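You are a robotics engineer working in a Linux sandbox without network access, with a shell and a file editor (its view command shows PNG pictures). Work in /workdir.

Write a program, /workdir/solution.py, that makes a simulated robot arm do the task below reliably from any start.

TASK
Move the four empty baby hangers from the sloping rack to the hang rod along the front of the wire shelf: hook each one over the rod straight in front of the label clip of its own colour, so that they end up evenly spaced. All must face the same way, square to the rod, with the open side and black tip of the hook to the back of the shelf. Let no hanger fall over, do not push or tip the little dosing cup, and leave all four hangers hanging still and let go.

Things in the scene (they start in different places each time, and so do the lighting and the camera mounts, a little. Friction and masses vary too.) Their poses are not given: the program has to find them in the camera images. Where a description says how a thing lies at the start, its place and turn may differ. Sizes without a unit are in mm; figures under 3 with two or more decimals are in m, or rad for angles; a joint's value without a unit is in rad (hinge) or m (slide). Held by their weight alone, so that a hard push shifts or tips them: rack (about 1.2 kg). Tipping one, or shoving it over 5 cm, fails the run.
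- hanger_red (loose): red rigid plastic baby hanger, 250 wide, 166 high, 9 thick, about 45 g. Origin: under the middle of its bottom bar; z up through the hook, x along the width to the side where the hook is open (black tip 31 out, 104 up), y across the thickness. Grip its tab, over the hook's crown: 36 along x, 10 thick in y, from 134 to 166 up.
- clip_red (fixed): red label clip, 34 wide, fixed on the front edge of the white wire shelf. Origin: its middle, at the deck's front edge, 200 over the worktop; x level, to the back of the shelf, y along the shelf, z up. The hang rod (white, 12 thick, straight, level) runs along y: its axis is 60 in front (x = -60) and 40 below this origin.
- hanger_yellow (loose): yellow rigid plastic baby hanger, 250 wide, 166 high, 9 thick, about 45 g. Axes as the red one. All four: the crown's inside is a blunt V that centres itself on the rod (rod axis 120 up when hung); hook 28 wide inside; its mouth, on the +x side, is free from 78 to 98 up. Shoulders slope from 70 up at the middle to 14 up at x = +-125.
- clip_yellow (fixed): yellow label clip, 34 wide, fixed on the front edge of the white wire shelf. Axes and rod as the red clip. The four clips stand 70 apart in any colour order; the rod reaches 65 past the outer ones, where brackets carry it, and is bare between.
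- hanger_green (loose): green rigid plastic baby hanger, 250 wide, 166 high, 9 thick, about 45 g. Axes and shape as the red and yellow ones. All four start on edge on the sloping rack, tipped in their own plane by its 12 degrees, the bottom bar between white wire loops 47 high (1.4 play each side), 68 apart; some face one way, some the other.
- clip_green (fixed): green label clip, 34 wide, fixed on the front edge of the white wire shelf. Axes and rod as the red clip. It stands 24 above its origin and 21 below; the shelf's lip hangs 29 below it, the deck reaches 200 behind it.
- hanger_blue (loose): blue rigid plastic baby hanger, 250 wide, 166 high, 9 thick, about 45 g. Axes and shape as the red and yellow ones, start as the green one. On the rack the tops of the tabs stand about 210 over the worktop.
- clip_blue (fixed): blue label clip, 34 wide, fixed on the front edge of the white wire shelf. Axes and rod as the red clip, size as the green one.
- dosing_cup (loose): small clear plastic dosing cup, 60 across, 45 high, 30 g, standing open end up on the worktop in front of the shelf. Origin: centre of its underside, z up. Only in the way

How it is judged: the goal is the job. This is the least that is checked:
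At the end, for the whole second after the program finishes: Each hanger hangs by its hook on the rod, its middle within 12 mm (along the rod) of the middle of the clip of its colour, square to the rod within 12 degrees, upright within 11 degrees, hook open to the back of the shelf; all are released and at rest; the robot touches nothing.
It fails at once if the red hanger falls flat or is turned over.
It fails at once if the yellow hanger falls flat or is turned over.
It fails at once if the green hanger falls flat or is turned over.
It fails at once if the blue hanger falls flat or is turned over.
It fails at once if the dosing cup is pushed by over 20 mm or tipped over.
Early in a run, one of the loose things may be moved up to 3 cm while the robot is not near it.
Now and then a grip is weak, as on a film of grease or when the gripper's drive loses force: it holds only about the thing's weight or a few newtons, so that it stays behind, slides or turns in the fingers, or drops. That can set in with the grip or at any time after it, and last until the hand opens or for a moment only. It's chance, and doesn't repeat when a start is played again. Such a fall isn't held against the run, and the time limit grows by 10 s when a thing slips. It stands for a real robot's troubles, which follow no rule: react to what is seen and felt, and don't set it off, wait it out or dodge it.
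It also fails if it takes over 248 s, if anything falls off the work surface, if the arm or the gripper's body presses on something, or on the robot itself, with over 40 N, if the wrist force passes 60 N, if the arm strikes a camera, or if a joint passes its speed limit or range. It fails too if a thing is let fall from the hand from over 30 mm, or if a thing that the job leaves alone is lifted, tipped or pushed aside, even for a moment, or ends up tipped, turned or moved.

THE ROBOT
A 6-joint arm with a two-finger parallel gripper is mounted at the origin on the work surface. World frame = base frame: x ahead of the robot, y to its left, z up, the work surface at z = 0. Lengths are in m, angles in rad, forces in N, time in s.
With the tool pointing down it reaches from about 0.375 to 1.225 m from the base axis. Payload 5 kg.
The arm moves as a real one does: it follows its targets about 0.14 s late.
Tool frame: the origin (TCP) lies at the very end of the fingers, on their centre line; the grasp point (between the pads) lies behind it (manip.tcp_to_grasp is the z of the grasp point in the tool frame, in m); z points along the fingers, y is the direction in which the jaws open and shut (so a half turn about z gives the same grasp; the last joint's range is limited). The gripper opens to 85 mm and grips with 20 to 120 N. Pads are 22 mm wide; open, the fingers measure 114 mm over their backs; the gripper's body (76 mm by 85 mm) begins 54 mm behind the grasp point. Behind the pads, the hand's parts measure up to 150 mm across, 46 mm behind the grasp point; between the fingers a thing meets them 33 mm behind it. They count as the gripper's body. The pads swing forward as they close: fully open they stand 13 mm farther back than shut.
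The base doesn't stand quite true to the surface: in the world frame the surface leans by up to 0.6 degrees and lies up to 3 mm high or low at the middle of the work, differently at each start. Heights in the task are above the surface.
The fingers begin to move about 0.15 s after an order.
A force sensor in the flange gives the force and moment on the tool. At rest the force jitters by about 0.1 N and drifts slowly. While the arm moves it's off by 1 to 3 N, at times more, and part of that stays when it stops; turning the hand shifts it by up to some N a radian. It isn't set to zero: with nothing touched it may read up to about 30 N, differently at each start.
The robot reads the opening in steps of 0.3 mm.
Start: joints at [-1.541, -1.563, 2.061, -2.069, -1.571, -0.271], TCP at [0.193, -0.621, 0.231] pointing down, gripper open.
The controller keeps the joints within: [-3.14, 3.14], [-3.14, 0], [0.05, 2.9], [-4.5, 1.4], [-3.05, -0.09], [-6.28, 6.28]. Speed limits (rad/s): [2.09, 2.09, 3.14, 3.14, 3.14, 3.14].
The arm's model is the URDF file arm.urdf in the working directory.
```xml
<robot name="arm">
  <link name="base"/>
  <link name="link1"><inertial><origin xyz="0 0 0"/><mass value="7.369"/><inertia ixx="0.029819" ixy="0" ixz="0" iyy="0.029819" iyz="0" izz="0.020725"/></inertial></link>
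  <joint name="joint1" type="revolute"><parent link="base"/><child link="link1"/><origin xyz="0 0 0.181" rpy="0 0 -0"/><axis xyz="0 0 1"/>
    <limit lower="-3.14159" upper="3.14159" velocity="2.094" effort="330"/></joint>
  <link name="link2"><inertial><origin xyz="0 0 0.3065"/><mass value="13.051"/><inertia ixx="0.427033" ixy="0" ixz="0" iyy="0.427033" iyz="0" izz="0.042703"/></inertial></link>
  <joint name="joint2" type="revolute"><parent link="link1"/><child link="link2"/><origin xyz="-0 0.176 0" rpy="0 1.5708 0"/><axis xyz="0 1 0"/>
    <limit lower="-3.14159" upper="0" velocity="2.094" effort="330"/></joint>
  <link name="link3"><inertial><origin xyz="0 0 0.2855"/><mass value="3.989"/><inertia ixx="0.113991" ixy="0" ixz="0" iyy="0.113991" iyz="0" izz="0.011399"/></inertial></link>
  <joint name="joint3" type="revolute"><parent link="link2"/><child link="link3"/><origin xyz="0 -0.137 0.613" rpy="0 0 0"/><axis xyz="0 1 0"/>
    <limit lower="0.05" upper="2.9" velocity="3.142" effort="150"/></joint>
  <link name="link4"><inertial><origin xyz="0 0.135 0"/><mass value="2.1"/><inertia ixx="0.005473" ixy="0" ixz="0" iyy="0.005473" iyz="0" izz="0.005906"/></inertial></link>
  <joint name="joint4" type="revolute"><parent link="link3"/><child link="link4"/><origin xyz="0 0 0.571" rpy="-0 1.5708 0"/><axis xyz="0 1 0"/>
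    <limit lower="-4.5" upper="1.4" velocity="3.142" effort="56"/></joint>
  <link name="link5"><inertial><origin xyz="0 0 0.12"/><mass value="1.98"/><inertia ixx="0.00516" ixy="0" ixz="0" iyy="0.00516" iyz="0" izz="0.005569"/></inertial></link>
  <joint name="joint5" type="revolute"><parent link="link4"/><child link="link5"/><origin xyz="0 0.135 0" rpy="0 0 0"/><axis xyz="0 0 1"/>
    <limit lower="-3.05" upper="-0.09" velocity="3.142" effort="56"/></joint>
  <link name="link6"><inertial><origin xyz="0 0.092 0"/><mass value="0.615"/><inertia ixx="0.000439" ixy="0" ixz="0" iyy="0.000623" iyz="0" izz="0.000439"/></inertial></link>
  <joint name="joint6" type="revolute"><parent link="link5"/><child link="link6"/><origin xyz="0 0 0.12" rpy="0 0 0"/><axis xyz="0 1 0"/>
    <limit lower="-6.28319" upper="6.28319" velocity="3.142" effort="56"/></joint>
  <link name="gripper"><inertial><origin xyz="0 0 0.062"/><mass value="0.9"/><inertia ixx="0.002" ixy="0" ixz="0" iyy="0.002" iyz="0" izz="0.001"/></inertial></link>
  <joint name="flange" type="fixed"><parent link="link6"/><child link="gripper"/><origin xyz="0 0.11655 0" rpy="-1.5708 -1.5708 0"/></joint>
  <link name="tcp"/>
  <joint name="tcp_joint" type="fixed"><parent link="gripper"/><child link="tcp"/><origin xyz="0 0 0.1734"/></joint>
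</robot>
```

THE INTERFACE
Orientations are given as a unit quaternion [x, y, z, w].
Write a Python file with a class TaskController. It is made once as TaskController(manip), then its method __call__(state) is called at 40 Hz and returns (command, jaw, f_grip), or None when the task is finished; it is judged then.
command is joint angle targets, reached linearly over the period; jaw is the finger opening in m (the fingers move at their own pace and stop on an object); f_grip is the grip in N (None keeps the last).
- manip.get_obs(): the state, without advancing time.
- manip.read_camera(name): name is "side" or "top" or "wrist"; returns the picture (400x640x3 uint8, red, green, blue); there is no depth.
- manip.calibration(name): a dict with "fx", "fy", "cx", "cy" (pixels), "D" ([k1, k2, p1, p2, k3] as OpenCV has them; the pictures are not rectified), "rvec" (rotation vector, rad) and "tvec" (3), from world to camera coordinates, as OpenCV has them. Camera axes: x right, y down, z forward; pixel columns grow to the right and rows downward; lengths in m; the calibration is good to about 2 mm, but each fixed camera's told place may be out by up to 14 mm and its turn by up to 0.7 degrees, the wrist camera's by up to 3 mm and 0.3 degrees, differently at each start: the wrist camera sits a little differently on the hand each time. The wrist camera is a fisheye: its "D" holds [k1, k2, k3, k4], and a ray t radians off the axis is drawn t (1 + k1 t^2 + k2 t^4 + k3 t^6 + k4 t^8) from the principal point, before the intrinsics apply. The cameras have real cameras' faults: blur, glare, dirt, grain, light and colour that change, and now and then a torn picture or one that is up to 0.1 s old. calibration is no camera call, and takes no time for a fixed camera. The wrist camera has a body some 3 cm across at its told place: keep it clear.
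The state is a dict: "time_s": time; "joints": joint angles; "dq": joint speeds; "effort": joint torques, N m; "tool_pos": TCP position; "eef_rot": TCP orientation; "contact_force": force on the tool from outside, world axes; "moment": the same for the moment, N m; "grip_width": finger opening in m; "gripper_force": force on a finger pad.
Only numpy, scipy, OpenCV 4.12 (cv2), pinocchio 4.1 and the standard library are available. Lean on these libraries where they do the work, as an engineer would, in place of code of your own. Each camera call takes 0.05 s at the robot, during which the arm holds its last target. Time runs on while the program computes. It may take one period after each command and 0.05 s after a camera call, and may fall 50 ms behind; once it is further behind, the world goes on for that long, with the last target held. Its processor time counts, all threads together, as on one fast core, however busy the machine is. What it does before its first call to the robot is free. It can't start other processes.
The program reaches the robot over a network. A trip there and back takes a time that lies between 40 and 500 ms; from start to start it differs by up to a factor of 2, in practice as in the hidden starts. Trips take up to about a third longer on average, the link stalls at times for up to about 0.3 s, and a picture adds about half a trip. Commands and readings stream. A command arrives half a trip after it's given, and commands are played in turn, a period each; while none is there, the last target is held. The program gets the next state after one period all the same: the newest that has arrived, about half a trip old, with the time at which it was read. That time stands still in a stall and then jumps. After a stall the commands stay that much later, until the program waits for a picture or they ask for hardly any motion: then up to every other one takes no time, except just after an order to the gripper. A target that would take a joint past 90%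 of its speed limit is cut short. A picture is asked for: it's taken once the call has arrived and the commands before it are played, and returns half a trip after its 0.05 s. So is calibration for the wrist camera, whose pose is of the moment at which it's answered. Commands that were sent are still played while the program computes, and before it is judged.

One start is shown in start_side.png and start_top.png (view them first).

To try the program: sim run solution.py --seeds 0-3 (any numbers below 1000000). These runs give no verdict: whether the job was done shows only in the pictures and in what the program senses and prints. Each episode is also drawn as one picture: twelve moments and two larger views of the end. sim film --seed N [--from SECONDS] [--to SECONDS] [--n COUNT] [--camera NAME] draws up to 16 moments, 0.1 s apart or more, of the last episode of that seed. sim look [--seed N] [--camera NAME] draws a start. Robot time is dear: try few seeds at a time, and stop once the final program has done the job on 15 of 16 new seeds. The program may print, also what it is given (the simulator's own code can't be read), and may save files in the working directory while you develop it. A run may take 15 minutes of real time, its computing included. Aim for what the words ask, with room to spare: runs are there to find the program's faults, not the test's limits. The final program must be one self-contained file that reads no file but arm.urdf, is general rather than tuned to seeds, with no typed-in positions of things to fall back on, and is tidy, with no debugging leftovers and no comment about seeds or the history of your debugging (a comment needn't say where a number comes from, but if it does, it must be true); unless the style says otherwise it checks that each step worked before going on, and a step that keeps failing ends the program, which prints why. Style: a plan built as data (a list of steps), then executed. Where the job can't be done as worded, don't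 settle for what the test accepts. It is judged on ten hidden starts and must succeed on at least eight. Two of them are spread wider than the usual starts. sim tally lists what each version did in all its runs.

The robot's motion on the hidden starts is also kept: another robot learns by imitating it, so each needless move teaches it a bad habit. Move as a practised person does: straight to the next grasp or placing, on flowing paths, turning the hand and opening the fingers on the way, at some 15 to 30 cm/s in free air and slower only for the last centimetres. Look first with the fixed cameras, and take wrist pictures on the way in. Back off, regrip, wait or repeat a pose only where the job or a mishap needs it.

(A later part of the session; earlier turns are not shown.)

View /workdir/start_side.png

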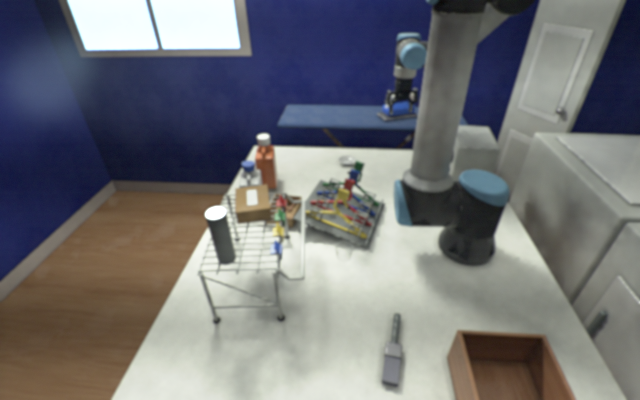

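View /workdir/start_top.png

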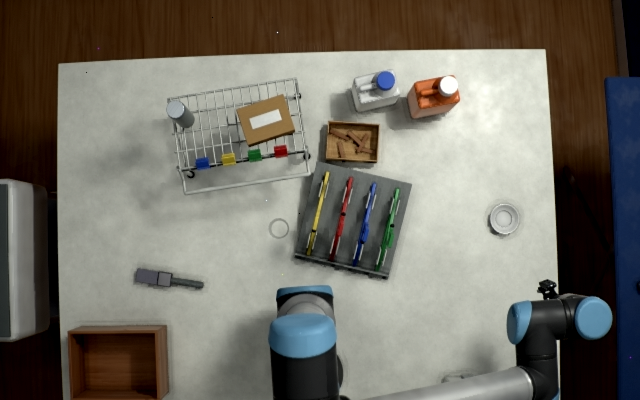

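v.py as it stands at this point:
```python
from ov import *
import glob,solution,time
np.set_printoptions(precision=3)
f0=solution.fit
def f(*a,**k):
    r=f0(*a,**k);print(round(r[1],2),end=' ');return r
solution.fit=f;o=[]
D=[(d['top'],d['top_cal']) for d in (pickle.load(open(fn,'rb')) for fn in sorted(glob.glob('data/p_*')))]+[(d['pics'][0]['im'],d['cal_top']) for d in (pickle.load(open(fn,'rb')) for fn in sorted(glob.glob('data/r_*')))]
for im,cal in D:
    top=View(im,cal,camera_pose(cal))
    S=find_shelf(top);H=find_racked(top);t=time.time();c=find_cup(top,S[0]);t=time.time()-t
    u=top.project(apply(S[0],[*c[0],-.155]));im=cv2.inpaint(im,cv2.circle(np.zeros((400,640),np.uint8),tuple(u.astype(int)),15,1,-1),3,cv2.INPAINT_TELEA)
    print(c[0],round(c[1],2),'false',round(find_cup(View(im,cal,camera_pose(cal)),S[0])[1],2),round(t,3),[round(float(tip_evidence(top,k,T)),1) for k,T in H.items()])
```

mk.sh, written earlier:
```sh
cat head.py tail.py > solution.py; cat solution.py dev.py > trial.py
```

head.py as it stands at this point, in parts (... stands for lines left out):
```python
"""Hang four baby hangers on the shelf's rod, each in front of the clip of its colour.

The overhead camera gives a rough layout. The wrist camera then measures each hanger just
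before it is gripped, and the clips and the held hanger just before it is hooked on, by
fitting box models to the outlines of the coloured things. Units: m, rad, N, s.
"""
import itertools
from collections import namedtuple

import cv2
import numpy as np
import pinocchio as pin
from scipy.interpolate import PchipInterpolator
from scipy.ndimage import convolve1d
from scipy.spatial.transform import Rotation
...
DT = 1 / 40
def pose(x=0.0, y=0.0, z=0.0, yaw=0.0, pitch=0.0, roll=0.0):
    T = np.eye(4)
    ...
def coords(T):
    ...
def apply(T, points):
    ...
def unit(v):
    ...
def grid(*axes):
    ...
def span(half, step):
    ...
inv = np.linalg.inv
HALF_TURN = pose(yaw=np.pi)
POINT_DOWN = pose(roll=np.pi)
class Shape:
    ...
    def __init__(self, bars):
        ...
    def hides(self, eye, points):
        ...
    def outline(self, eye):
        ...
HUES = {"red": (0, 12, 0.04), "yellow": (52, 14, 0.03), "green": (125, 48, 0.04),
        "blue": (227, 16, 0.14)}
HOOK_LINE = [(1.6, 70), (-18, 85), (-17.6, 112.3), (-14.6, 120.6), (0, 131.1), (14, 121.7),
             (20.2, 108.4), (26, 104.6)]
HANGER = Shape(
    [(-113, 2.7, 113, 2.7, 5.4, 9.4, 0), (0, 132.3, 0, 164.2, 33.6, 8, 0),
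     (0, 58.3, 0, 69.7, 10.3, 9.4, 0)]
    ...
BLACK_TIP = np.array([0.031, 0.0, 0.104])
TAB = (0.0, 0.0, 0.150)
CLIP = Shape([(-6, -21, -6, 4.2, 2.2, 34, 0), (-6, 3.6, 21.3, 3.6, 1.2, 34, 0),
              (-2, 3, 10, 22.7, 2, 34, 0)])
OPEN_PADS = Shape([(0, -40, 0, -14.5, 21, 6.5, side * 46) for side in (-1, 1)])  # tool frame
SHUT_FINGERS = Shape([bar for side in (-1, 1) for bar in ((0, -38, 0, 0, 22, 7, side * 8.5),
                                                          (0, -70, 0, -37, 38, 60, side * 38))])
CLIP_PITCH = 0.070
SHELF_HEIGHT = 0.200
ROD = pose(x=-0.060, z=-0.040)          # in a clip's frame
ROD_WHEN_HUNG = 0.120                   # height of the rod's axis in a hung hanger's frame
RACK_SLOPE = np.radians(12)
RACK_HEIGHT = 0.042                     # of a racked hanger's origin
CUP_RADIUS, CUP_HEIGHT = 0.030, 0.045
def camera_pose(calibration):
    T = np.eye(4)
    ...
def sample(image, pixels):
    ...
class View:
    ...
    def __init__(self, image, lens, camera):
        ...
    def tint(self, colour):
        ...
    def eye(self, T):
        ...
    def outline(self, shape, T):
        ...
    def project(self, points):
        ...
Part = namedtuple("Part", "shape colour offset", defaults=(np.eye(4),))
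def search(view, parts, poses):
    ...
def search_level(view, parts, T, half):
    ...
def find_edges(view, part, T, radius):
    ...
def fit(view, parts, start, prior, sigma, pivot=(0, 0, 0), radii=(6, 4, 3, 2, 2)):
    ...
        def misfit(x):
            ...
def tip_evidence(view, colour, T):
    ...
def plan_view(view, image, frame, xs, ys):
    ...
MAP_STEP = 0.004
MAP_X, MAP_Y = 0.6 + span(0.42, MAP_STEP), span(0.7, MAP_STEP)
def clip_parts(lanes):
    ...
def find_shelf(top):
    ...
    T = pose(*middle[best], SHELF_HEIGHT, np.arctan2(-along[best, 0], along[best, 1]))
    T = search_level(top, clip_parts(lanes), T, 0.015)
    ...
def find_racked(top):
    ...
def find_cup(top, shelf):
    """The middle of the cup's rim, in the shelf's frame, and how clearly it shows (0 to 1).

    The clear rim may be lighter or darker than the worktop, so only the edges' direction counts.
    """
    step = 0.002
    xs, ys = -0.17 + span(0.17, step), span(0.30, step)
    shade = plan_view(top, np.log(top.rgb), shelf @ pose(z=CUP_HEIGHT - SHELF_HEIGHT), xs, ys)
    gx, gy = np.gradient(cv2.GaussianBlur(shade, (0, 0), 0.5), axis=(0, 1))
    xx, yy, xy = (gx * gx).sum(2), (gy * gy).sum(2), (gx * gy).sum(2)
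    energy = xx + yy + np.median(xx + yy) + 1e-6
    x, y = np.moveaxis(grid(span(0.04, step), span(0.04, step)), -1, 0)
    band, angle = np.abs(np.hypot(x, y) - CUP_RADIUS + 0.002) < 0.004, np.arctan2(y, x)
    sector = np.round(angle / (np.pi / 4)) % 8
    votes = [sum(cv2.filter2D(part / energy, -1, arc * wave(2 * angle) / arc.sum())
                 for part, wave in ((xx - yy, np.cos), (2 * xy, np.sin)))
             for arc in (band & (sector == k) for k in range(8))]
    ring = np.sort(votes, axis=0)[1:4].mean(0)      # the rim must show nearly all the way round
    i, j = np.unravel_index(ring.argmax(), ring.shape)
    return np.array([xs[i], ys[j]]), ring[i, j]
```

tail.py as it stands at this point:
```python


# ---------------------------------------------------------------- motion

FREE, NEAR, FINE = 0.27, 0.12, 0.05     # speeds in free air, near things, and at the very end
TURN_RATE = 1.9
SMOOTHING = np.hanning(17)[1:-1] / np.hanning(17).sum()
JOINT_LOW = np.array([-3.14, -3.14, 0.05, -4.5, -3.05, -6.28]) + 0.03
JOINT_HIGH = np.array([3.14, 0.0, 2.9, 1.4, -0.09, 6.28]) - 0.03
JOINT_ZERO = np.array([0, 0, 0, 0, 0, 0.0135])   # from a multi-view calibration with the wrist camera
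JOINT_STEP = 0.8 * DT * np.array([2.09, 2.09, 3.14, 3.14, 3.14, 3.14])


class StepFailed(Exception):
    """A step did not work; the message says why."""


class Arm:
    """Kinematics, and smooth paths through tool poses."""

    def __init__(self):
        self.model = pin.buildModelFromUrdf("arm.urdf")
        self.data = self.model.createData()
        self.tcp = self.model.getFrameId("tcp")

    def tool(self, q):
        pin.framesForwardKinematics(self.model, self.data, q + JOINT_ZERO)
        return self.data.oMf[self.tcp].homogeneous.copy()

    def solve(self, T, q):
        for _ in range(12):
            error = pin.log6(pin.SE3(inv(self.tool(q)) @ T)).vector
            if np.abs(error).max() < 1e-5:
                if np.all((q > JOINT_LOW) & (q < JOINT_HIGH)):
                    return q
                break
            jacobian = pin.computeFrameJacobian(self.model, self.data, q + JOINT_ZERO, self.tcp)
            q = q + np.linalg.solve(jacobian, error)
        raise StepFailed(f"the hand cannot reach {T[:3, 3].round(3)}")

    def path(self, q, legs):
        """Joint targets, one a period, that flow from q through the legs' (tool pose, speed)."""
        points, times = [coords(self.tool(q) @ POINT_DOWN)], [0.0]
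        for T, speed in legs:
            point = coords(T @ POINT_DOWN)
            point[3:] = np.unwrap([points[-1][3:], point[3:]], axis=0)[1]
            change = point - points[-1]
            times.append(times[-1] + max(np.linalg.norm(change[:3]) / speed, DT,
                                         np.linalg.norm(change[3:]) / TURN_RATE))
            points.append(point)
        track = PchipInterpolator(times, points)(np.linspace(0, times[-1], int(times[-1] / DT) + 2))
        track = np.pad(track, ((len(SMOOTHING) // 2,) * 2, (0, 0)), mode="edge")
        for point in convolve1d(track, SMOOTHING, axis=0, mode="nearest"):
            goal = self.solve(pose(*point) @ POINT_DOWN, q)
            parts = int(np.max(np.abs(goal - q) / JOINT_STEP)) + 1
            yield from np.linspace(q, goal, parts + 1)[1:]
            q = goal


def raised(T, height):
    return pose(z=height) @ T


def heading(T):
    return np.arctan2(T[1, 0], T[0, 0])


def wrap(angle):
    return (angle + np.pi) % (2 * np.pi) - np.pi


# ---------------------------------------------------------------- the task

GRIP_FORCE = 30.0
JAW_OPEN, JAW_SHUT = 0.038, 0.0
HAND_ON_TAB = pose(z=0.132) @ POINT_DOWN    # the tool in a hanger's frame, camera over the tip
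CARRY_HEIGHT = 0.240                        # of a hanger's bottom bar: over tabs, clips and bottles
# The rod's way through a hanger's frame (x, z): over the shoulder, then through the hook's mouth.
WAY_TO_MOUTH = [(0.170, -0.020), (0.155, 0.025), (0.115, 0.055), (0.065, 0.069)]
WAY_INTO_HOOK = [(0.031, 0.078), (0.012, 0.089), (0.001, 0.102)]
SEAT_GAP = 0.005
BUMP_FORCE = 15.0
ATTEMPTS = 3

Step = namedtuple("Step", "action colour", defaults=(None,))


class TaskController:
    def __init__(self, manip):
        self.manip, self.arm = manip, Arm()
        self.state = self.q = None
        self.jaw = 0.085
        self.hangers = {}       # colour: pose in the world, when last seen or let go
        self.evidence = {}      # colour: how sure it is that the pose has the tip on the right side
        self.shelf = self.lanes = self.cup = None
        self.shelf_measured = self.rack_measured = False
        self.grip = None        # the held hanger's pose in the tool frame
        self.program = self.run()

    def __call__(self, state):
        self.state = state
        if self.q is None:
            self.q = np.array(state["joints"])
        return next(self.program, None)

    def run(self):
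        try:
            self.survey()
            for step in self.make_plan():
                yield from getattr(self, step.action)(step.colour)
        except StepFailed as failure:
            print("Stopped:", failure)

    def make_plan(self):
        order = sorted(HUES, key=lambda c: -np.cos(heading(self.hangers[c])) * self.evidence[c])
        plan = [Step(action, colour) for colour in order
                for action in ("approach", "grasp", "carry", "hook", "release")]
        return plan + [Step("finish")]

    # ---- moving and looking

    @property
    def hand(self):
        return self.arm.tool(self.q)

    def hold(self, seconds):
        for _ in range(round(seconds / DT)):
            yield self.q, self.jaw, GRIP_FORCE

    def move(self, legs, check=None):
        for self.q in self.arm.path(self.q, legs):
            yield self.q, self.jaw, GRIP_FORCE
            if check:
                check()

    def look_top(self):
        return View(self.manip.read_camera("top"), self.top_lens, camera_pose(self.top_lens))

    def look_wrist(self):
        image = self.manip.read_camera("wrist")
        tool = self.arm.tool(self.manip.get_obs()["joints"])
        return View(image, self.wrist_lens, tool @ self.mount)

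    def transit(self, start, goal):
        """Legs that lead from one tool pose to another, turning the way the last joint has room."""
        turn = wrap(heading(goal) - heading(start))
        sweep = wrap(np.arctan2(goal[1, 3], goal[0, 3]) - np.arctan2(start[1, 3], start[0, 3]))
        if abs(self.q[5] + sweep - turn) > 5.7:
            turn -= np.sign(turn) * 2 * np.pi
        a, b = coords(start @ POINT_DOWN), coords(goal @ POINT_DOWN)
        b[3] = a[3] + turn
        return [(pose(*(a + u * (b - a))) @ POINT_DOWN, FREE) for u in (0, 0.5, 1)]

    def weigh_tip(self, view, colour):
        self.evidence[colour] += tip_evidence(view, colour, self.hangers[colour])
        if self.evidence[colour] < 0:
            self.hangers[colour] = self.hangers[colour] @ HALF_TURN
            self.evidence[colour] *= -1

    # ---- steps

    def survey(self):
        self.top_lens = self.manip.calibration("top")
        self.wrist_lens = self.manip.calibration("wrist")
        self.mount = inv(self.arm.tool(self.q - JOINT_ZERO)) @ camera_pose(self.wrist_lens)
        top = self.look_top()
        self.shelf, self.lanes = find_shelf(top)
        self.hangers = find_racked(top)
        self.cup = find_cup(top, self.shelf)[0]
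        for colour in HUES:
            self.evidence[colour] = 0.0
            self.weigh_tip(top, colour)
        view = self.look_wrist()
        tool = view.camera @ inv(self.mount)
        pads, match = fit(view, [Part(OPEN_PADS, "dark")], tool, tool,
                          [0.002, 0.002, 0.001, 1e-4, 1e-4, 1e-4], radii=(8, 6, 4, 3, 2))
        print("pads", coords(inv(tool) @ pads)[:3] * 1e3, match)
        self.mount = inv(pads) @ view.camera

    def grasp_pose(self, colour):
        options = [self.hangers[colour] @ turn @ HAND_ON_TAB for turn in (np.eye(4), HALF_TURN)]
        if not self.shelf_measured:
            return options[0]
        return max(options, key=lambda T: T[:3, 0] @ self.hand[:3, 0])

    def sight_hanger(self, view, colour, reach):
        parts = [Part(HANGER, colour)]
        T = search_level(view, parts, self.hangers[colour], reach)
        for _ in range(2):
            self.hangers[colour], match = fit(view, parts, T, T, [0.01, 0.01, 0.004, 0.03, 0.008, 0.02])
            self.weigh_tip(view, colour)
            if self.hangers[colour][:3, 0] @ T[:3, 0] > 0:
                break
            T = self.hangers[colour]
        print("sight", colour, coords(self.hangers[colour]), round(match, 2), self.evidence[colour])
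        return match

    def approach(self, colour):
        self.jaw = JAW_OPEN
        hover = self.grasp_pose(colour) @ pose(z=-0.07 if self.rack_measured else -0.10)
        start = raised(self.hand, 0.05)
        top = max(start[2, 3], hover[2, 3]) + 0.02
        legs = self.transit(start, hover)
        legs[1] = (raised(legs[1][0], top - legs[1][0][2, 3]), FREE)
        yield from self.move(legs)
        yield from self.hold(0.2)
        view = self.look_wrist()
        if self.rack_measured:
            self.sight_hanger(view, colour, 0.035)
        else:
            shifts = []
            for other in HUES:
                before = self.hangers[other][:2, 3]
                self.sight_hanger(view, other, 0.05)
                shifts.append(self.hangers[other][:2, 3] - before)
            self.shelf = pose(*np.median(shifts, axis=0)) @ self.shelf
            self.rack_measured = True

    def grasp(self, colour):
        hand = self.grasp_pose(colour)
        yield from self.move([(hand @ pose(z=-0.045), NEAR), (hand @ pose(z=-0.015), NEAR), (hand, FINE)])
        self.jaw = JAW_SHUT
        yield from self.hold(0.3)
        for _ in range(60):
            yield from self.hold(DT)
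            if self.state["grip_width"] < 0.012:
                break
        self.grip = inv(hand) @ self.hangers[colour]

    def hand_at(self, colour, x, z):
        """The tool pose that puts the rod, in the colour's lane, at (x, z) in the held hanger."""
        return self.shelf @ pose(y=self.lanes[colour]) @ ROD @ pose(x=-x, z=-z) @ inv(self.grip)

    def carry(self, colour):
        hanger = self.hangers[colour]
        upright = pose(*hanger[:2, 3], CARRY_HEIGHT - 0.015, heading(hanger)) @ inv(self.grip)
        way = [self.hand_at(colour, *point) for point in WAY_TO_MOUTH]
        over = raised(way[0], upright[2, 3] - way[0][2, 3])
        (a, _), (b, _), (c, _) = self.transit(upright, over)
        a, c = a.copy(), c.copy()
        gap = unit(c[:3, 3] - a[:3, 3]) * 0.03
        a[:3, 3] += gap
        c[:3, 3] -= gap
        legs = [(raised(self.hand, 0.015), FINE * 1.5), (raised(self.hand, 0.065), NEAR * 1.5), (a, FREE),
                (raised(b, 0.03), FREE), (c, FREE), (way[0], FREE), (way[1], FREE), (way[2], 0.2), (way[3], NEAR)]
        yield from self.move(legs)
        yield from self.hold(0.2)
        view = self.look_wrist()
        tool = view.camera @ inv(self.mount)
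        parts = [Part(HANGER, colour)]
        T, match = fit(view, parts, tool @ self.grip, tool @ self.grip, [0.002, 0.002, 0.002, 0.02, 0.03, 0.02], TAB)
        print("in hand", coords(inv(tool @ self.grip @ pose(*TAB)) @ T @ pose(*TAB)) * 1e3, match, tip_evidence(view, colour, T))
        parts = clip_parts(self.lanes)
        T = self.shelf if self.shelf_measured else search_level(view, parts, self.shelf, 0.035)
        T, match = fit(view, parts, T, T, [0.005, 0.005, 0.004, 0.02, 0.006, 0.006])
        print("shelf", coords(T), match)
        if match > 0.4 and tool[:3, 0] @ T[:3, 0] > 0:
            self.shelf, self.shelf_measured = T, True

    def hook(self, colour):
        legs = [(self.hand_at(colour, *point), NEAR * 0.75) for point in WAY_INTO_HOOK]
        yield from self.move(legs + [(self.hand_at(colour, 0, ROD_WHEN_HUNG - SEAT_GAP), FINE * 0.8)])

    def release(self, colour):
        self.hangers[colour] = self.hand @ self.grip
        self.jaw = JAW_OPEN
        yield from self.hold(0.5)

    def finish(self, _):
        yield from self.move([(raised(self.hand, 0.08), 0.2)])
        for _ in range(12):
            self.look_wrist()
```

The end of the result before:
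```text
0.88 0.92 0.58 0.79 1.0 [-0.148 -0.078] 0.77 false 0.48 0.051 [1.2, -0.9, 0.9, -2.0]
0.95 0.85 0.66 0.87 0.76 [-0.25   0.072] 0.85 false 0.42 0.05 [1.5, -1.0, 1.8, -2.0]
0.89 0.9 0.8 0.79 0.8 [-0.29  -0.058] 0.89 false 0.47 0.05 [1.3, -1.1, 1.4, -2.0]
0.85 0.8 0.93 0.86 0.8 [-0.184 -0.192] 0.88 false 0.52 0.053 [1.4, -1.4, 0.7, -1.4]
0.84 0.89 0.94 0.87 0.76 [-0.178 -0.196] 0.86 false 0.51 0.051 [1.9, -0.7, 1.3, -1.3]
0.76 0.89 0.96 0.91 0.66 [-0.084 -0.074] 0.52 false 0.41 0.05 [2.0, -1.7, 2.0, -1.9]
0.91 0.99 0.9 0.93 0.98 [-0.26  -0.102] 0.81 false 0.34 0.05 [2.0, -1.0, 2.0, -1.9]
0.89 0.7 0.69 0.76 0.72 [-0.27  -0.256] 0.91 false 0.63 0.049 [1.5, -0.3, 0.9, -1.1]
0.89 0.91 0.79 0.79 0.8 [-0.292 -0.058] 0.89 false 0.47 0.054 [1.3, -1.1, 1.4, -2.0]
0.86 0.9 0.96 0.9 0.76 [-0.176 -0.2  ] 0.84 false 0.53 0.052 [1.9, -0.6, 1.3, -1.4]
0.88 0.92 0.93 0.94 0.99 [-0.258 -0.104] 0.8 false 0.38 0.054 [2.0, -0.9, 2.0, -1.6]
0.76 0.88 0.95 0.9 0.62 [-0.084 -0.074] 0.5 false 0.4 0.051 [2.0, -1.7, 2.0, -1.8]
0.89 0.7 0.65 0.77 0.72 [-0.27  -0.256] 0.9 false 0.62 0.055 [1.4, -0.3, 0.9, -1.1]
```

```bash
cd /workdir; export OMP_NUM_THREADS=1 OPENBLAS_NUM_THREADS=1; python3 - <<'E'
s=open('head.py').read()
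s=s.replace("""    gx, gy = np.gradient(cv2.GaussianBlur(shade, (0, 0), 0.5), axis=(0, 1))
""","""    gx, gy = np.gradient(shade - cv2.GaussianBlur(shade, (0, 0), 2), axis=(0, 1))
""").replace("np.median(xx + yy) + 1e-6","2 * np.median(xx + yy) + 1e-5")
open('head.py','w').write(s)
E
sh mk.sh; python3 v.py | cut -c20-75; sed -i 's/ring = np.sort(votes, axis=0)\[1:4\]/ring = np.sort(votes, axis=0)[1:6]/; s/< 0.004, np.arctan2/< 0.005, np.arctan2/' head.py; sh mk.sh; echo;  python3 v.py | cut -c20-75
```

```text
 1.0 [-0.15  -0.076] 0.71 false 0.37 0.047 [1.2, -0.9, 0
 0.76 [-0.248  0.07 ] 0.83 false 0.29 0.05 [1.5, -1.0, 1
.8 [-0.288 -0.056] 0.85 false 0.31 0.049 [1.3, -1.1, 1.4
0.8 [-0.188 -0.192] 0.84 false 0.39 0.052 [1.4, -1.4, 0.
 0.76 [-0.176 -0.2  ] 0.84 false 0.42 0.055 [1.9, -0.7, 
 0.66 [-0.118 -0.12 ] 0.54 false 0.28 0.049 [2.0, -1.7, 
0.98 [-0.262 -0.104] 0.68 false 0.23 0.052 [2.0, -1.0, 2
0.72 [-0.27  -0.256] 0.89 false 0.39 0.051 [1.5, -0.3, 0
 0.8 [-0.288 -0.056] 0.85 false 0.31 0.051 [1.3, -1.1, 1
.76 [-0.176 -0.2  ] 0.83 false 0.39 0.048 [1.9, -0.6, 1.
 0.99 [-0.262 -0.104] 0.65 false 0.25 0.047 [2.0, -0.9, 
0.62 [-0.118 -0.12 ] 0.55 false 0.29 0.052 [2.0, -1.7, 2
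0.72 [-0.27  -0.256] 0.89 false 0.39 0.051 [1.4, -0.3, 0

 1.0 [-0.152 -0.076] 0.67 false 0.39 0.053 [1.2, -0.9, 0
 0.76 [-0.248  0.07 ] 0.81 false 0.39 0.052 [1.5, -1.0, 
.8 [-0.292 -0.056] 0.84 false 0.38 0.05 [1.3, -1.1, 1.4,
0.8 [-0.188 -0.192] 0.83 false 0.44 0.049 [1.4, -1.4, 0.
 0.76 [-0.172 -0.198] 0.83 false 0.47 0.051 [1.9, -0.7, 
 0.66 [-0.118 -0.12 ] 0.59 false 0.4 0.055 [2.0, -1.7, 2
0.98 [-0.262 -0.104] 0.64 false 0.28 0.05 [2.0, -1.0, 2.
0.72 [-0.27  -0.256] 0.86 false 0.4 0.05 [1.5, -0.3, 0.9
 0.8 [-0.292 -0.056] 0.84 false 0.38 0.05 [1.3, -1.1, 1.
.76 [-0.172 -0.196] 0.83 false 0.46 0.051 [1.9, -0.6, 1.
 0.99 [-0.262 -0.104] 0.63 false 0.3 0.053 [2.0, -0.9, 2
0.62 [-0.118 -0.12 ] 0.61 false 0.41 0.051 [2.0, -1.7, 2
0.72 [-0.27  -0.256] 0.86 false 0.4 0.051 [1.4, -0.3, 0.
```

```bash
cd /workdir; export OMP_NUM_THREADS=1 OPENBLAS_NUM_THREADS=1; sed -i 's/ring = np.sort(votes, axis=0)\[1:6\]/ring = np.sort(votes, axis=0)[1:4]/; s/< 0.005, np.arctan2/< 0.004, np.arctan2/' head.py; python3 - <<'E'
s=open('tail.py').read()
a=s.index("def raised(")
s=s[:a]+'''def raised(T, height):
    return pose(z=height) @ T


def heading(T):
    return np.arctan2(T[1, 0], T[0, 0])


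def bearing(T):
    return np.arctan2(T[1, 3], T[0, 3])


def wrap(angle):
    return (angle + np.pi) % (2 * np.pi) - np.pi


# ---------------------------------------------------------------- the task

GRIP_FORCE = 25.0
JAW_OPEN, JAW_SHUT, JAW_EMPTY = 0.038, 0.0, 0.005
HAND_ON_TAB = pose(z=0.132) @ POINT_DOWN    # the tool in a hanger's frame, camera over the tip
CARRY_HEIGHT = 0.228                        # of a hanger's bottom bar: over the tabs and clips
# The rod's way through a hanger's frame (x, z): over the shoulder, then through the hook's mouth.
WAY_TO_MOUTH = [(0.178, -0.020), (0.165, 0.035), (0.125, 0.064), (0.062, 0.071)]
WAY_INTO_HOOK = [(0.031, 0.078), (0.012, 0.089), (0.002, 0.102)]
SEAT = (0.001, ROD_WHEN_HUNG - 0.0035)      # let go just short of the crown, which centres itself
CUP_CLEARANCE = CUP_RADIUS + 0.006          # from the cup's axis to a hanger's plane
MAX_SIDESTEP, MAX_TILT = 0.007, np.radians(6)
BUMP_FORCE = 7.0
SETTLE = 0.2
ATTEMPTS = 4

Step = namedtuple("Step", "action colour", defaults=(None,))


class HangerLost(StepFailed):
    """The hanger is not where it was thought to be."""


def steps(colour, *actions):
    return [Step(action, colour) for action in actions]


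def transfer(colour):
    return steps(colour, "approach", "grasp", "carry", "align", "hook", "release")


class TaskController:
    """Runs a list of steps. Each is a generator of commands, and may return further steps."""

    def __init__(self, manip):
        self.manip, self.arm = manip, Arm()
        self.state = self.q = self.home = None
        self.jaw = 0.085
        self.top_lens = self.wrist_lens = self.mount = None
        self.hangers = {}           # colour: pose in the world, when last seen or let go
        self.evidence = {}          # colour: how sure it is that the tip is on that pose's +x side
        self.on_rod = set()
        self.unchecked = None       # the hanger that was let go and has not been seen since
        self.grip = None            # the held hanger's pose in the tool frame
        self.shelf = self.top_shelf = None      # in the world, and as the top camera places it
        self.lanes = {}             # colour: its clip's y in the shelf's frame
        self.cup = None             # x, y in the shelf's frame
        self.shelf_measured = self.rack_measured = False
        self.program = self.run()

    def __call__(self, state):
        self.state = state
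        if self.q is None:
            self.q = np.array(state["joints"])
            self.home = self.hand
        return next(self.program, None)

    def run(self):
        plan, failures = [Step("calibrate"), Step("survey")], Counter()
        while plan:
            step = plan.pop(0)
            try:
                plan[:0] = (yield from getattr(self, step.action)(step.colour)) or []
            except StepFailed as failure:
                print(f"{step.action} {step.colour or ''} failed: {failure}")
                failures[step] += 1
                if failures[step] == ATTEMPTS:
                    print(f"Giving up: that step has failed {ATTEMPTS} times.")
                    return
                plan = self.replan(plan, step, failure)
        print("All four hangers hang on the rod.")

    def replan(self, plan, step, failure):
        """The plan after a failed step: look for a lost hanger, else try the step again."""
        if isinstance(failure, HangerLost):
            self.grip = None
            return steps(step.colour, "find") + [s for s in plan if s.colour != step.colour]
        before = {"grasp": ["approach"], "hook": ["back_out", "align"]}.get(step.action, [])
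        return steps(step.colour, *before, step.action) + plan

    # ---- moving and looking

    @property
    def hand(self):
        return self.arm.tool(self.q)

    def hold(self, seconds):
        for _ in range(round(seconds / DT)):
            yield self.q, self.jaw, GRIP_FORCE

    def wait_for(self, condition, seconds=2.0):
        for _ in range(round(seconds / DT)):
            if condition():
                return True
            yield from self.hold(DT)
        return False

    def move(self, legs, stop=lambda: False):
        """Follow the legs; returns False if the stop condition ended the move early."""
        for q in self.arm.path(self.q, legs):
            stride, self.q = q - self.q, q
            yield self.q, self.jaw, GRIP_FORCE
            lost = self.grip is not None and self.state["grip_width"] < JAW_EMPTY
            if lost or stop():
                for share in np.linspace(0.8, 0.2, 4):
                    self.q = self.q + share * stride
                    yield self.q, self.jaw, GRIP_FORCE
                if lost:
                    raise HangerLost("it slipped out of the fingers")
                return False
        return True

    def flight(self, start, goal, rise):
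        """Legs of an arc between two tool poses, turning the way the last joint has room for."""
        turn = wrap(heading(goal) - heading(start))
        last_joint = self.q[5] + wrap(bearing(goal) - bearing(self.hand)) - turn
        if abs(last_joint) > 5.6:
            turn += np.sign(last_joint) * 2 * np.pi
        a, b = coords(start @ POINT_DOWN), coords(goal @ POINT_DOWN)
        b[3] = a[3] + turn
        middle = (a + b) / 2
        middle[2] = max(a[2], b[2]) + rise * np.linalg.norm(b[:2] - a[:2])
        return [(pose(*middle) @ POINT_DOWN, FREE), (goal, FREE)]

    def fly_to(self, goal):
        """Take the empty hand to a pose, first drawing it up if it is among the tabs."""
        start = self.hand
        legs = []
        if start[2, 3] < CARRY_HEIGHT - 0.005:
            start = start @ pose(z=start[2, 3] - CARRY_HEIGHT)
            legs = [(start, 0.2)]
        yield from self.move(legs + self.flight(start, goal, 0.05))

    def look_top(self):
        return View(self.manip.read_camera("top"), self.top_lens, camera_pose(self.top_lens))

    def look_wrist(self):
        """A wrist picture, and the tool's pose when it was taken. The arm must be at rest."""
        image = self.manip.read_camera("wrist")
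        tool = self.arm.tool(self.manip.get_obs()["joints"])
        return View(image, self.wrist_lens, tool @ self.mount), tool

    def weigh_tip(self, view, colour, T):
        """Add a picture's evidence on the tip's side; returns the pose, turned round if need be."""
        total = self.evidence.get(colour, 0.0) + tip_evidence(view, colour, T)
        self.evidence[colour] = abs(total)
        return T if total >= 0 else T @ HALF_TURN

    def sight_hanger(self, view, colour, reach, height_sigma):
        """Measure an upright hanger near its last known pose; returns whether it was seen."""
        parts, known = [Part(HANGER, colour)], self.hangers[colour]
        T = search_level(view, parts, known, reach)
        height_sigma += 0.2 * np.linalg.norm((T - known)[:2, 3])
        sigma = [0.01, 0.01, height_sigma, 0.03, 0.03 if colour in self.on_rod else 0.008, 0.02]
        T, match = fit(view, parts, T, T, sigma)
        if match > 0.35:
            turned = self.weigh_tip(view, colour, T)
            if turned is not T:
                T, match = fit(view, parts, turned, turned, sigma)
            self.hangers[colour] = T
        return match > 0.5

    def sight_rack(self, view):
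        """Measure all hangers in the first close view, and so the top camera's error too."""
        before = dict(self.hangers)
        seen = [colour for colour in HUES if self.sight_hanger(view, colour, 0.05, 0.005)]
        if len(seen) < 3:
            self.hangers = before
            raise StepFailed("the wrist camera does not see the hangers")
        shift = np.median([(self.hangers[c] - before[c])[:3, 3] for c in seen], axis=0)
        self.shelf = pose(*shift[:2]) @ self.shelf
        for colour in HUES:
            T = self.hangers[colour] if colour in seen else pose(*shift) @ self.hangers[colour]
            self.hangers[colour] = raised(T, RACK_HEIGHT + shift[2] - T[2, 3])
        self.rack_measured = True

    def check_hung(self, view, shelf, colour):
        """Measure a hanger that was hung: returns the steps that put it right, if it needs any."""
        rod = shelf @ pose(y=self.lanes[colour]) @ ROD
        T, match = find_hung(view, colour, rod, 0.03)
        _, y, _, yaw, pitch, _ = error = coords(inv(rod) @ T @ pose(z=ROD_WHEN_HUNG))
        print("DBG hung", colour, error * 1e3, match)
        if match < 0.3:
            return steps(colour, "find")
        if abs(y) > 0.011 or abs(yaw) > np.radians(10) or abs(pitch) > np.radians(10.5):
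            self.hangers[colour] = self.shelf @ inv(shelf) @ T
            return transfer(colour)
        return []

    # ---- poses

    def grasp_pose(self, colour):
        """The grasp nearest the hand's heading; until the clips are measured, one that sees them."""
        options = [self.hangers[colour] @ turn @ HAND_ON_TAB for turn in (np.eye(4), HALF_TURN)]
        if not self.shelf_measured:
            return options[0]
        return max(options, key=lambda T: T[:3, 0] @ self.hand[:3, 0])

    def seat(self, colour):
        """Where a hanger is to hang: y along the shelf, then tilt and lift to spare the cup.

        A hung hanger's bar is lower than the cup's rim. It steps aside if a few millimetres do;
        otherwise it is tilted about the rod and let go with its bar just over the rim.
        """
        y, overlap = self.lanes[colour], CUP_HEIGHT - (SHELF_HEIGHT + ROD[2, 3] - ROD_WHEN_HUNG)
        if self.cup is None:
            return y, 0.0, overlap
        ahead, aside = ROD[0, 3] - self.cup[0], y - self.cup[1]
        if abs(aside) >= CUP_CLEARANCE or ahead > 0.120 + CUP_RADIUS:
            return y, 0.0, 0.0
        if abs(aside) >= CUP_CLEARANCE - MAX_SIDESTEP:
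            return self.cup[1] + np.sign(aside) * CUP_CLEARANCE, 0.0, 0.0
        rim = max(ahead - np.sqrt(CUP_RADIUS ** 2 - max(abs(aside) - 0.005, 0) ** 2), 0.001)
        tilt = min(np.arctan(overlap / rim), MAX_TILT, rim / ROD_WHEN_HUNG)
        return y, tilt, max(overlap - rim * np.tan(tilt), 0.0)

    def hand_at(self, y, x, z, tilt=0.0):
        """The tool pose that puts the rod, at y along the shelf, at (x, z) in the held hanger."""
        return self.shelf @ pose(y=y) @ ROD @ pose(pitch=tilt) @ pose(x=-x, z=-z) @ inv(self.grip)

    # ---- steps

    def calibrate(self, _):
        """Read the lenses, and correct the wrist camera's place from where it sees the pads."""
        yield from ()
        self.top_lens = self.manip.calibration("top")
        self.wrist_lens = self.manip.calibration("wrist")
        self.mount = inv(self.arm.tool(self.q - JOINT_ZERO)) @ camera_pose(self.wrist_lens)
        view, tool = self.look_wrist()
        pads, match = fit(view, [Part(OPEN_PADS, "dark")], tool, tool,
                          [0.002, 0.002, 0.001, 1e-4, 1e-4, 1e-4], radii=(8, 6, 4, 3, 2))
        print("DBG pads", coords(inv(tool) @ pads)[:3] * 1e3, match)
        if match > 0.2:
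            self.mount = inv(pads) @ view.camera

    def survey(self, _):
        """Find everything from above, and plan: hangers that need no half turn go first."""
        yield from ()
        top = self.look_top()
        shelf, hangers = find_shelf(top), find_racked(top)
        if shelf is None or hangers is None:
            raise StepFailed("the top camera does not see the clips and the hangers")
        self.top_shelf, self.lanes = shelf
        self.shelf = self.top_shelf
        self.cup = find_cup(top, self.top_shelf)
        print("DBG cup", self.cup, self.lanes)
        self.hangers = {colour: self.weigh_tip(top, colour, T) for colour, T in hangers.items()}
        order = sorted(HUES, key=lambda c: (self.hangers[c][:3, 0] @ self.shelf[:3, 0] < 0,
                                            np.linalg.norm((self.hangers[c] - self.shelf)[:2, 3])))
        return [step for colour in order for step in transfer(colour)] + [Step("finish")]

    def approach(self, colour):
        """Stop over the hanger's tab and measure it; check the last hanger and the cup from above."""
        self.jaw = JAW_OPEN
        hover = self.grasp_pose(colour) @ pose(z=-0.07 if self.rack_measured else -0.10)
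        if not np.allclose(hover, self.hand, atol=0.003):
            yield from self.fly_to(hover)
        repairs = []
        if self.unchecked and colour not in self.on_rod or not self.rack_measured:
            top = self.look_top()
            cup = find_cup(top, self.top_shelf)
            print("DBG cup", cup)
            self.cup = self.cup if cup is None else cup
            if self.unchecked:
                repairs, self.unchecked = self.check_hung(top, self.top_shelf, self.unchecked), None
        else:
            yield from self.hold(SETTLE)
        for _ in range(2):
            view, _ = self.look_wrist()
            if not self.rack_measured:
                self.sight_rack(view)
            if self.sight_hanger(view, colour, 0.035, 0.0012):
                break
        else:
            raise HangerLost("it is not where it was last seen")
        print("DBG sight", colour, coords(self.hangers[colour]), self.evidence[colour])
        if repairs or self.grasp_pose(colour)[:3, 0] @ hover[:3, 0] < 0:
            return repairs + steps(colour, "approach")

    def grasp(self, colour):
        hand = self.grasp_pose(colour)
        yield from self.move([(hand @ pose(z=-0.045), NEAR), (hand @ pose(z=-0.015), NEAR), (hand, FINE)])
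        self.jaw = JAW_SHUT
        if not (yield from self.wait_for(lambda: JAW_EMPTY < self.state["grip_width"] < 0.013
                                         and self.state["gripper_force"] > GRIP_FORCE / 2)):
            self.jaw = JAW_OPEN
            yield from self.hold(0.4)
            raise StepFailed("the fingers have no firm hold of the tab")
        self.grip = inv(hand) @ self.hangers[colour]

    def carry(self, colour):
        """Lift the hanger out, and bring it down in its lane with its shoulder under the rod."""
        hanger = self.hangers[colour]
        if colour in self.on_rod:
            self.on_rod.discard(colour)
            y = (inv(self.shelf) @ hanger)[1, 3]
            legs = [(self.hand_at(y, *point), NEAR) for point in (WAY_TO_MOUTH + WAY_INTO_HOOK)[::-1]]
        else:
            up = unit(np.array([0, 0, 1]) - hanger[2, 1] * hanger[:3, 1])
            legs = [(pose(*0.015 * up) @ self.hand, 0.08), (pose(*0.065 * up) @ self.hand, 0.18)]
        way = [self.hand_at(self.seat(colour)[0], *point) for point in WAY_TO_MOUTH]
        start = pose(*(legs[-1][0] @ self.grip)[:2, 3], CARRY_HEIGHT, heading(hanger))
        end = way[0] @ self.grip
        end = raised(end, CARRY_HEIGHT - end[2, 3])
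        rounding = 0.08 * (end - start)[:3, 3]
        start, end = pose(*rounding) @ start @ inv(self.grip), pose(*-rounding) @ end @ inv(self.grip)
        legs += [(start, FREE)] + self.flight(start, end, 0.07) + list(zip(way, (FREE, FREE, 0.22, 0.15)))
        yield from self.move(legs)
        yield from self.hold(SETTLE)

    def align(self, colour):
        """Measure how the hanger sits in the fingers, and the clips if the camera faces them."""
        yield from ()
        view, tool = self.look_wrist()
        if self.manip.get_obs()["grip_width"] < JAW_EMPTY:
            raise HangerLost("it slipped out of the fingers")
        if tool[:3, 0] @ self.shelf[:3, 0] > 0:
            parts = clip_parts(self.lanes)
            T = self.shelf if self.shelf_measured else search_level(view, parts, self.shelf, 0.035)
            T, match = fit(view, parts, T, T, [0.005, 0.005, 0.004, 0.02, 0.006, 0.006])
            print("DBG shelf", coords(T), match)
            if match > 0.45:
                self.shelf, self.shelf_measured = T, True
            elif not self.shelf_measured:
                raise StepFailed("the wrist camera does not see the clips")
        view.blockers = [(SHUT_FINGERS, tool)]
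        T, match = find_held(view, colour, tool @ self.grip)
        print("DBG in hand", coords(inv(tool @ self.grip @ pose(*TAB)) @ T @ pose(*TAB)) * 1e3, match)
        if match < 0.5:
            raise StepFailed("the held hanger is not seen clearly")
        self.grip = inv(tool) @ T

    def hook(self, colour):
        """Pass the hook's mouth over the rod and lower it, stopping if it bumps on the way."""
        y, tilt, lift = self.seat(colour)
        print("DBG seat", y - self.lanes[colour], tilt, lift)
        way = [self.hand_at(y, *point) for point in WAY_INTO_HOOK[:-1]]
        way += [self.hand_at(y, *WAY_INTO_HOOK[-1], tilt), self.hand_at(y, SEAT[0], SEAT[1] - lift, tilt)]
        legs = list(zip(way, (0.10, 0.09, 0.07, 0.04)))
        mouth = self.hand_at(y, *WAY_TO_MOUTH[-1])
        if np.abs(mouth - self.hand)[1:3, 3].max() > 0.006:
            legs.insert(0, (self.hand_at(y, 0.050, 0.073), 0.08))
        free = np.array(self.manip.get_obs()["contact_force"])
        done = yield from self.move(
            legs, stop=lambda: np.linalg.norm(self.state["contact_force"] - free) > BUMP_FORCE)
        if not done and np.linalg.norm(self.state["tool_pos"] - way[-1][:3, 3]) > 0.010:
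            raise StepFailed("the hanger bumped into something")

    def back_out(self, colour):
        """Draw the held hanger back the way it came, to where it can be measured again."""
        y, x = self.seat(colour)[0], (inv(self.hand @ self.grip) @ self.shelf @ ROD)[0, 3]
        way = [point for point in WAY_INTO_HOOK[::-1] if point[0] > x] + WAY_TO_MOUTH[-1:]
        yield from self.move([(self.hand_at(y, *point), FINE) for point in way])
        yield from self.hold(SETTLE)

    def release(self, colour):
        self.jaw = JAW_OPEN
        if not (yield from self.wait_for(lambda: self.state["grip_width"] > 0.012)):
            raise StepFailed("the fingers do not open")
        self.hangers[colour], self.grip = self.hand @ self.grip, None
        self.on_rod.add(colour)
        self.unchecked = colour

    def find(self, colour):
        yield from self.hold(1.0)
        self.look_top()
        self.look_wrist()
        self.manip.read_camera("side")
        return transfer(colour)

    def finish(self, _):
        """Draw the hand clear, and check that the last hanger hangs right and has come to rest."""
        yield from self.move([(self.hand @ pose(z=-0.08), 0.2)])
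        yield from self.hold(SETTLE)
        if self.unchecked:
            colour, self.unchecked = self.unchecked, None
            repairs = self.check_hung(self.look_wrist()[0], self.shelf, colour)
            if repairs:
                return repairs + [Step("finish")]
'''
open('tail.py','w').write(s)
s=open('head.py').read()
s=s.replace("import namedtuple","import Counter, namedtuple")
s=s.replace("    return np.array([xs[i], ys[j]]), ring[i, j]\n",'''    return np.array([xs[i], ys[j]]) if ring[i, j] > 0.46 else None


def find_hung(view, colour, rod, reach):
    """Fit a hanger that hangs within reach of a point on the rod."""
    parts, pivot = [Part(HANGER, colour)], (0, 0, ROD_WHEN_HUNG)
    T = search(view, parts, [rod @ pose(y=y, yaw=yaw) @ inv(pose(*pivot))
                             for y in span(reach, 0.003) for yaw in span(0.2, 0.04)])
    return fit(view, parts, T, T, [0.002, 0.01, 0.002, 0.05, 0.03, 0.01], pivot, radii=(4, 3, 2, 2))


def find_held(view, colour, expected):
    """Fit the hanger in the fingers, where it can only have slid or turned in its own plane."""
    parts, tab = [Part(HANGER, colour)], pose(*TAB)
    slips = itertools.product(span(0.006, 0.003), span(0.012, 0.004) - 0.008, span(0.36, 0.03))
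    T = search(view, parts, [expected @ tab @ pose(x, 0, z, pitch=p) @ inv(tab) for x, z, p in slips])
    sigma = [0.003, 0.001, 0.003, 0.01, 0.1, 0.01]
    T, match = fit(view, parts, T, expected, sigma, TAB)
    if np.linalg.norm(apply(T, TAB) - apply(expected, TAB)) > 0.004:
        T, match = fit(view, parts, T, T, np.multiply(sigma, 2), TAB, radii=(3, 2, 2))
    x, _, z, _, pitch, _ = coords(inv(expected @ tab) @ T @ tab)
    return expected @ tab @ pose(x, 0, z, pitch=pitch) @ inv(tab), match
''').replace("in the shelf's frame, and how clearly it shows (0 to 1).","in the shelf's frame, or None if it does not show.")
open('head.py','w').write(s)
E
cat >> dev.py <<'E'
E
sh mk.sh; sim run trial.py --seeds 1-4
```

```text
seed 1: ran (14.44 s, 0.71 s of it while the program computed)
  peaks (forces smoothed over 0.04 s; joint_speed as a share of its limit): {'wrist_N': 1.67, 'joint_speed': 0.34}
  printed:
    DBG pads [-1.3135 -2.1281 -0.3768] 0.5526315789473685
    DBG cup [-0.188 -0.192] {'red': np.float64(-0.10500000000000001), 'yellow': np.float64(0.035), 'green': np.float64(0.10500000000000001), 'blue': np.float64(-0.035)}
    DBG cup [-0.188 -0.192]
    DBG sight green [ 0.4869 -0.1385  0.04   -0.2132 -0.202  -0.001 ] 2.2814846
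    DBG shelf [ 0.5795  0.3039  0.1983  0.0714  0.0046 -0.0017] 0.796812749003984
    DBG in hand [-11.6592   0.       5.3864   0.     -58.2514   0.    ] 0.38613861386138615
    align green failed: the held hanger is not seen clearly
    DBG shelf [ 0.5793  0.3039  0.1982  0.0714  0.0073 -0.0022] 0.7658730158730159
    DBG in hand [-11.4785   0.       5.5672   0.     -55.9032   0.    ] 0.4158415841584158
    align green failed: the held hanger is not seen clearly
    DBG shelf [ 0.5793  0.3039  0.1983  0.0709  0.0094 -0.0028] 0.7619047619047619
    DBG in hand [-11.5899   0.       5.2224   0.     -57.3817   0.    ] 0.40594059405940597
    align green failed: the held hanger is not seen clearly
    DBG shelf [ 0.5793  0.3039  0.1984  0.0714  0.0112 -0.0031] 0.7777777777777778
    DBG in hand [-11.6172  -0.       5.0897   0.     -58.6619   0.    ] 0.40594059405940597
    align green failed: the held hanger is not seen clearly
    Giving up: that step has failed 4 times.
    log r_15086095
seed 2: ran (48.18 s, 0.84 s of it while the program computed)
  peaks (forces smoothed over 0.04 s; joint_speed as a share of its limit): {'wrist_N': 2.86, 'joint_speed': 0.77}
  printed:
    DBG pads [-2.0948  0.228  -0.1787] 0.4473684210526316
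    DBG cup [-0.15  -0.076] {'red': np.float64(0.10500000000000001), 'yellow': np.float64(0.035), 'green': np.float64(-0.035), 'blue': np.float64(-0.10500000000000001)}
    DBG cup [-0.15  -0.076]
    DBG sight red [ 0.5043 -0.1098  0.0373 -0.1082 -0.2144  0.0004] 2.556706
    DBG shelf [ 0.5682  0.195   0.1998  0.2427 -0.0027  0.0016] 0.7814814814814814
    DBG in hand [ 1.5482  0.      0.6236  0.     17.5194 -0.    ] 0.6
    DBG seat 0.0 0.0 0.0
    DBG cup [-0.15  -0.076]
    DBG hung red [ 1.2576  2.8576  0.0122 -2.3655 -6.4061 -2.6419] 0.9178082191780822
    DBG sight green [ 0.4972 -0.1776  0.038  -0.1072 -0.2113  0.0041] 2.1590793
    DBG shelf [ 0.5691  0.1952  0.1998  0.2427 -0.0014  0.0058] 0.6007462686567164
    DBG in hand [ 1.2547 -0.      0.0443  0.      7.9495  0.    ] 0.8
    DBG seat 0.0 0.0 0.0
    DBG cup None
    DBG hung green [  0.7928   1.5762  -0.1702 -10.2871   0.3159  -4.4738] 0.9324324324324325
    DBG sight blue [ 0.5107 -0.0422  0.0383  3.0361  0.2114 -0.0045] 3.6949518
    DBG in hand [-1.0924 -0.      1.4869  0.     -6.5032  0.    ] 0.8823529411764706
    DBG seat -0.0069999999999999785 0.0 0.0
    DBG cup None
    DBG hung blue [-0.0229 -5.1225 -0.2568 -1.8442 13.9778 -7.0128] 0.94
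    DBG sight yellow [ 0.4923 -0.245   0.0375  3.0351  0.2104 -0.0175] 3.74209
    DBG shelf [ 0.5681  0.195   0.2     0.2426 -0.0046  0.0067] 0.6290909090909091
    DBG in hand [ 1.2709  0.      0.7773  0.      6.765  -0.    ] 0.7722772277227723
    DBG seat 0.0 0.0 0.0
    DBG hung yellow [-3.2633  1.685  -0.8472 16.1163 -8.7658  2.9044] 0.7152777777777778
    All four hangers hang on the rod.
    log r_15113243
seed 3: ran (52.54 s, 0.92 s of it while the program computed)
  peaks (forces smoothed over 0.04 s; joint_speed as a share of its limit): {'wrist_N': 1.98, 'joint_speed': 0.73}
  printed:
    DBG pads [-0.0212  0.0529 -0.8444] 0.5526315789473685
    DBG cup [-0.248  0.07 ] {'red': np.float64(0.035), 'yellow': np.float64(-0.10500000000000001), 'green': np.float64(0.10500000000000001), 'blue': np.float64(-0.035)}
    DBG cup [-0.248  0.07 ]
    DBG sight red [ 0.5098 -0.2292  0.035   0.0158 -0.2199  0.0003] 4.9108768
    DBG shelf [ 0.6768  0.099   0.1994  0.1761 -0.0034  0.0046] 0.7126865671641791
    DBG in hand [ 1.2995  0.      2.2469  0.     13.3514  0.    ] 0.8
    DBG seat 0.0 0.0 0.0
    DBG cup [-0.248  0.07 ]
    DBG hung red [  0.5344   1.6279  -0.1812   2.1338  18.2225 -14.4257] 0.8827586206896552
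    DBG sight green [ 0.511  -0.2975  0.0371  0.0161 -0.2197  0.0017] 4.6005383
    DBG shelf [ 0.6765  0.099   0.1987  0.1743 -0.0072  0.0044] 0.7327935222672065
    DBG in hand [ 0.8272 -0.      0.3952  0.      3.3464  0.    ] 0.82
    DBG seat 0.0 0.0 0.0
    DBG cup [-0.248  0.07 ]
    DBG hung green [  1.1875   1.2588  -0.1389  -8.5733   8.8719 -14.3044] 0.903448275862069
    DBG sight blue [ 0.5123 -0.3654  0.0363 -3.1282  0.2209 -0.0031] 4.3089333
    DBG in hand [-0.293   0.      1.4571  0.     -0.9607  0.    ] 0.8529411764705882
    DBG seat 0.0 0.0 0.0
    DBG cup [-0.248  0.07 ]
    DBG hung blue [  0.2046   0.841   -0.174    0.8389  20.1963 -12.2733] 0.7748344370860927
    DBG sight yellow [ 0.5156 -0.4351  0.0361 -3.1292  0.2212 -0.0089] 3.852959
    DBG shelf [ 0.6765  0.099   0.1999  0.1705 -0.0049  0.0088] 0.5689655172413793
    DBG in hand [ 0.7454  0.     -0.4615  0.      4.9285  0.    ] 0.6947368421052632
    DBG seat 0.0 0.0 0.0
    DBG hung yellow [ -2.4171   2.6729  -1.907    9.4161  -9.0525 -12.994 ] 0.7123287671232876
    All four hangers hang on the rod.
    log r_15112321
seed 4: ran (53.69 s, 0.88 s of it while the program computed)
  peaks (forces smoothed over 0.04 s; joint_speed as a share of its limit): {'wrist_N': 2.27, 'joint_speed': 0.73}
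  printed:
    DBG pads [ 0.553  -0.1769  1.5493] 0.47368421052631576
    DBG cup [-0.118 -0.12 ] {'red': np.float64(-0.035), 'yellow': np.float64(-0.10500000000000001), 'green': np.float64(0.035), 'blue': np.float64(0.10500000000000001)}
    DBG cup [-0.118 -0.122]
    DBG sight red [ 0.5165 -0.1064  0.0432 -0.1368 -0.1992  0.0003] 4.0
    DBG shelf [0.5647 0.1506 0.2009 0.0051 0.0028 0.0019] 0.8145454545454546
    DBG in hand [ 1.4735 -0.     -0.6219  0.     15.2771 -0.    ] 0.81
    DBG seat 0.0 0.0 0.0
    DBG cup [-0.118 -0.122]
    DBG hung red [-1.6368  1.9797 -0.3437 31.0879 41.8937 -3.1162] 0.7210884353741497
    DBG sight green [ 0.4981 -0.2413  0.0441 -0.1388 -0.1972  0.0017] 4.999551
    DBG shelf [ 0.5648  0.1507  0.2006  0.0032  0.0031 -0.0025] 0.7215686274509804
    DBG in hand [-0.4198 -0.     -1.3688  0.     -2.3802  0.    ] 0.85
    DBG seat 0.0 0.0 0.0
    DBG cup [-0.118 -0.122]
    DBG hung green [-1.1633  1.1099 -0.3606 11.3626 18.9679 -8.7871] 0.9328859060402684
    DBG sight yellow [ 0.5078 -0.1743  0.0428  3.0033  0.2033  0.0007] 4.562518
    DBG in hand [-1.13    0.     -0.9245  0.     -6.191   0.    ] 0.8823529411764706
    DBG seat 0.0 0.10471975511965978 0.0017938430383832114
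    DBG cup [-0.118 -0.128]
    DBG hung yellow [-0.9031  1.2829 -0.3104 18.5999 90.833  -0.3031] 0.7364864864864865
    DBG sight blue [ 0.4899 -0.3104  0.0429  3.0014  0.1991  0.0004] 4.0830216
    DBG shelf [ 0.5651  0.1506  0.2002  0.0045  0.0057 -0.0032] 0.714859437751004
    DBG in hand [ 0.376  -0.      0.752   0.      7.0527  0.    ] 0.78
    DBG seat 0.0 0.0 0.0
    DBG hung blue [ -2.5684   1.1728   0.875    1.1876 -11.1969   1.1344] 0.6027397260273972
    All four hangers hang on the rod.
    log r_15117661
seed 1 drawn, picture: /workdir/pics/film_19_1.png
seed 2 drawn, picture: /workdir/pics/film_19_2.png
seed 3 drawn, picture: /workdir/pics/film_19_3.png
seed 4 drawn, picture: /workdir/pics/film_19_4.png
4 run
```

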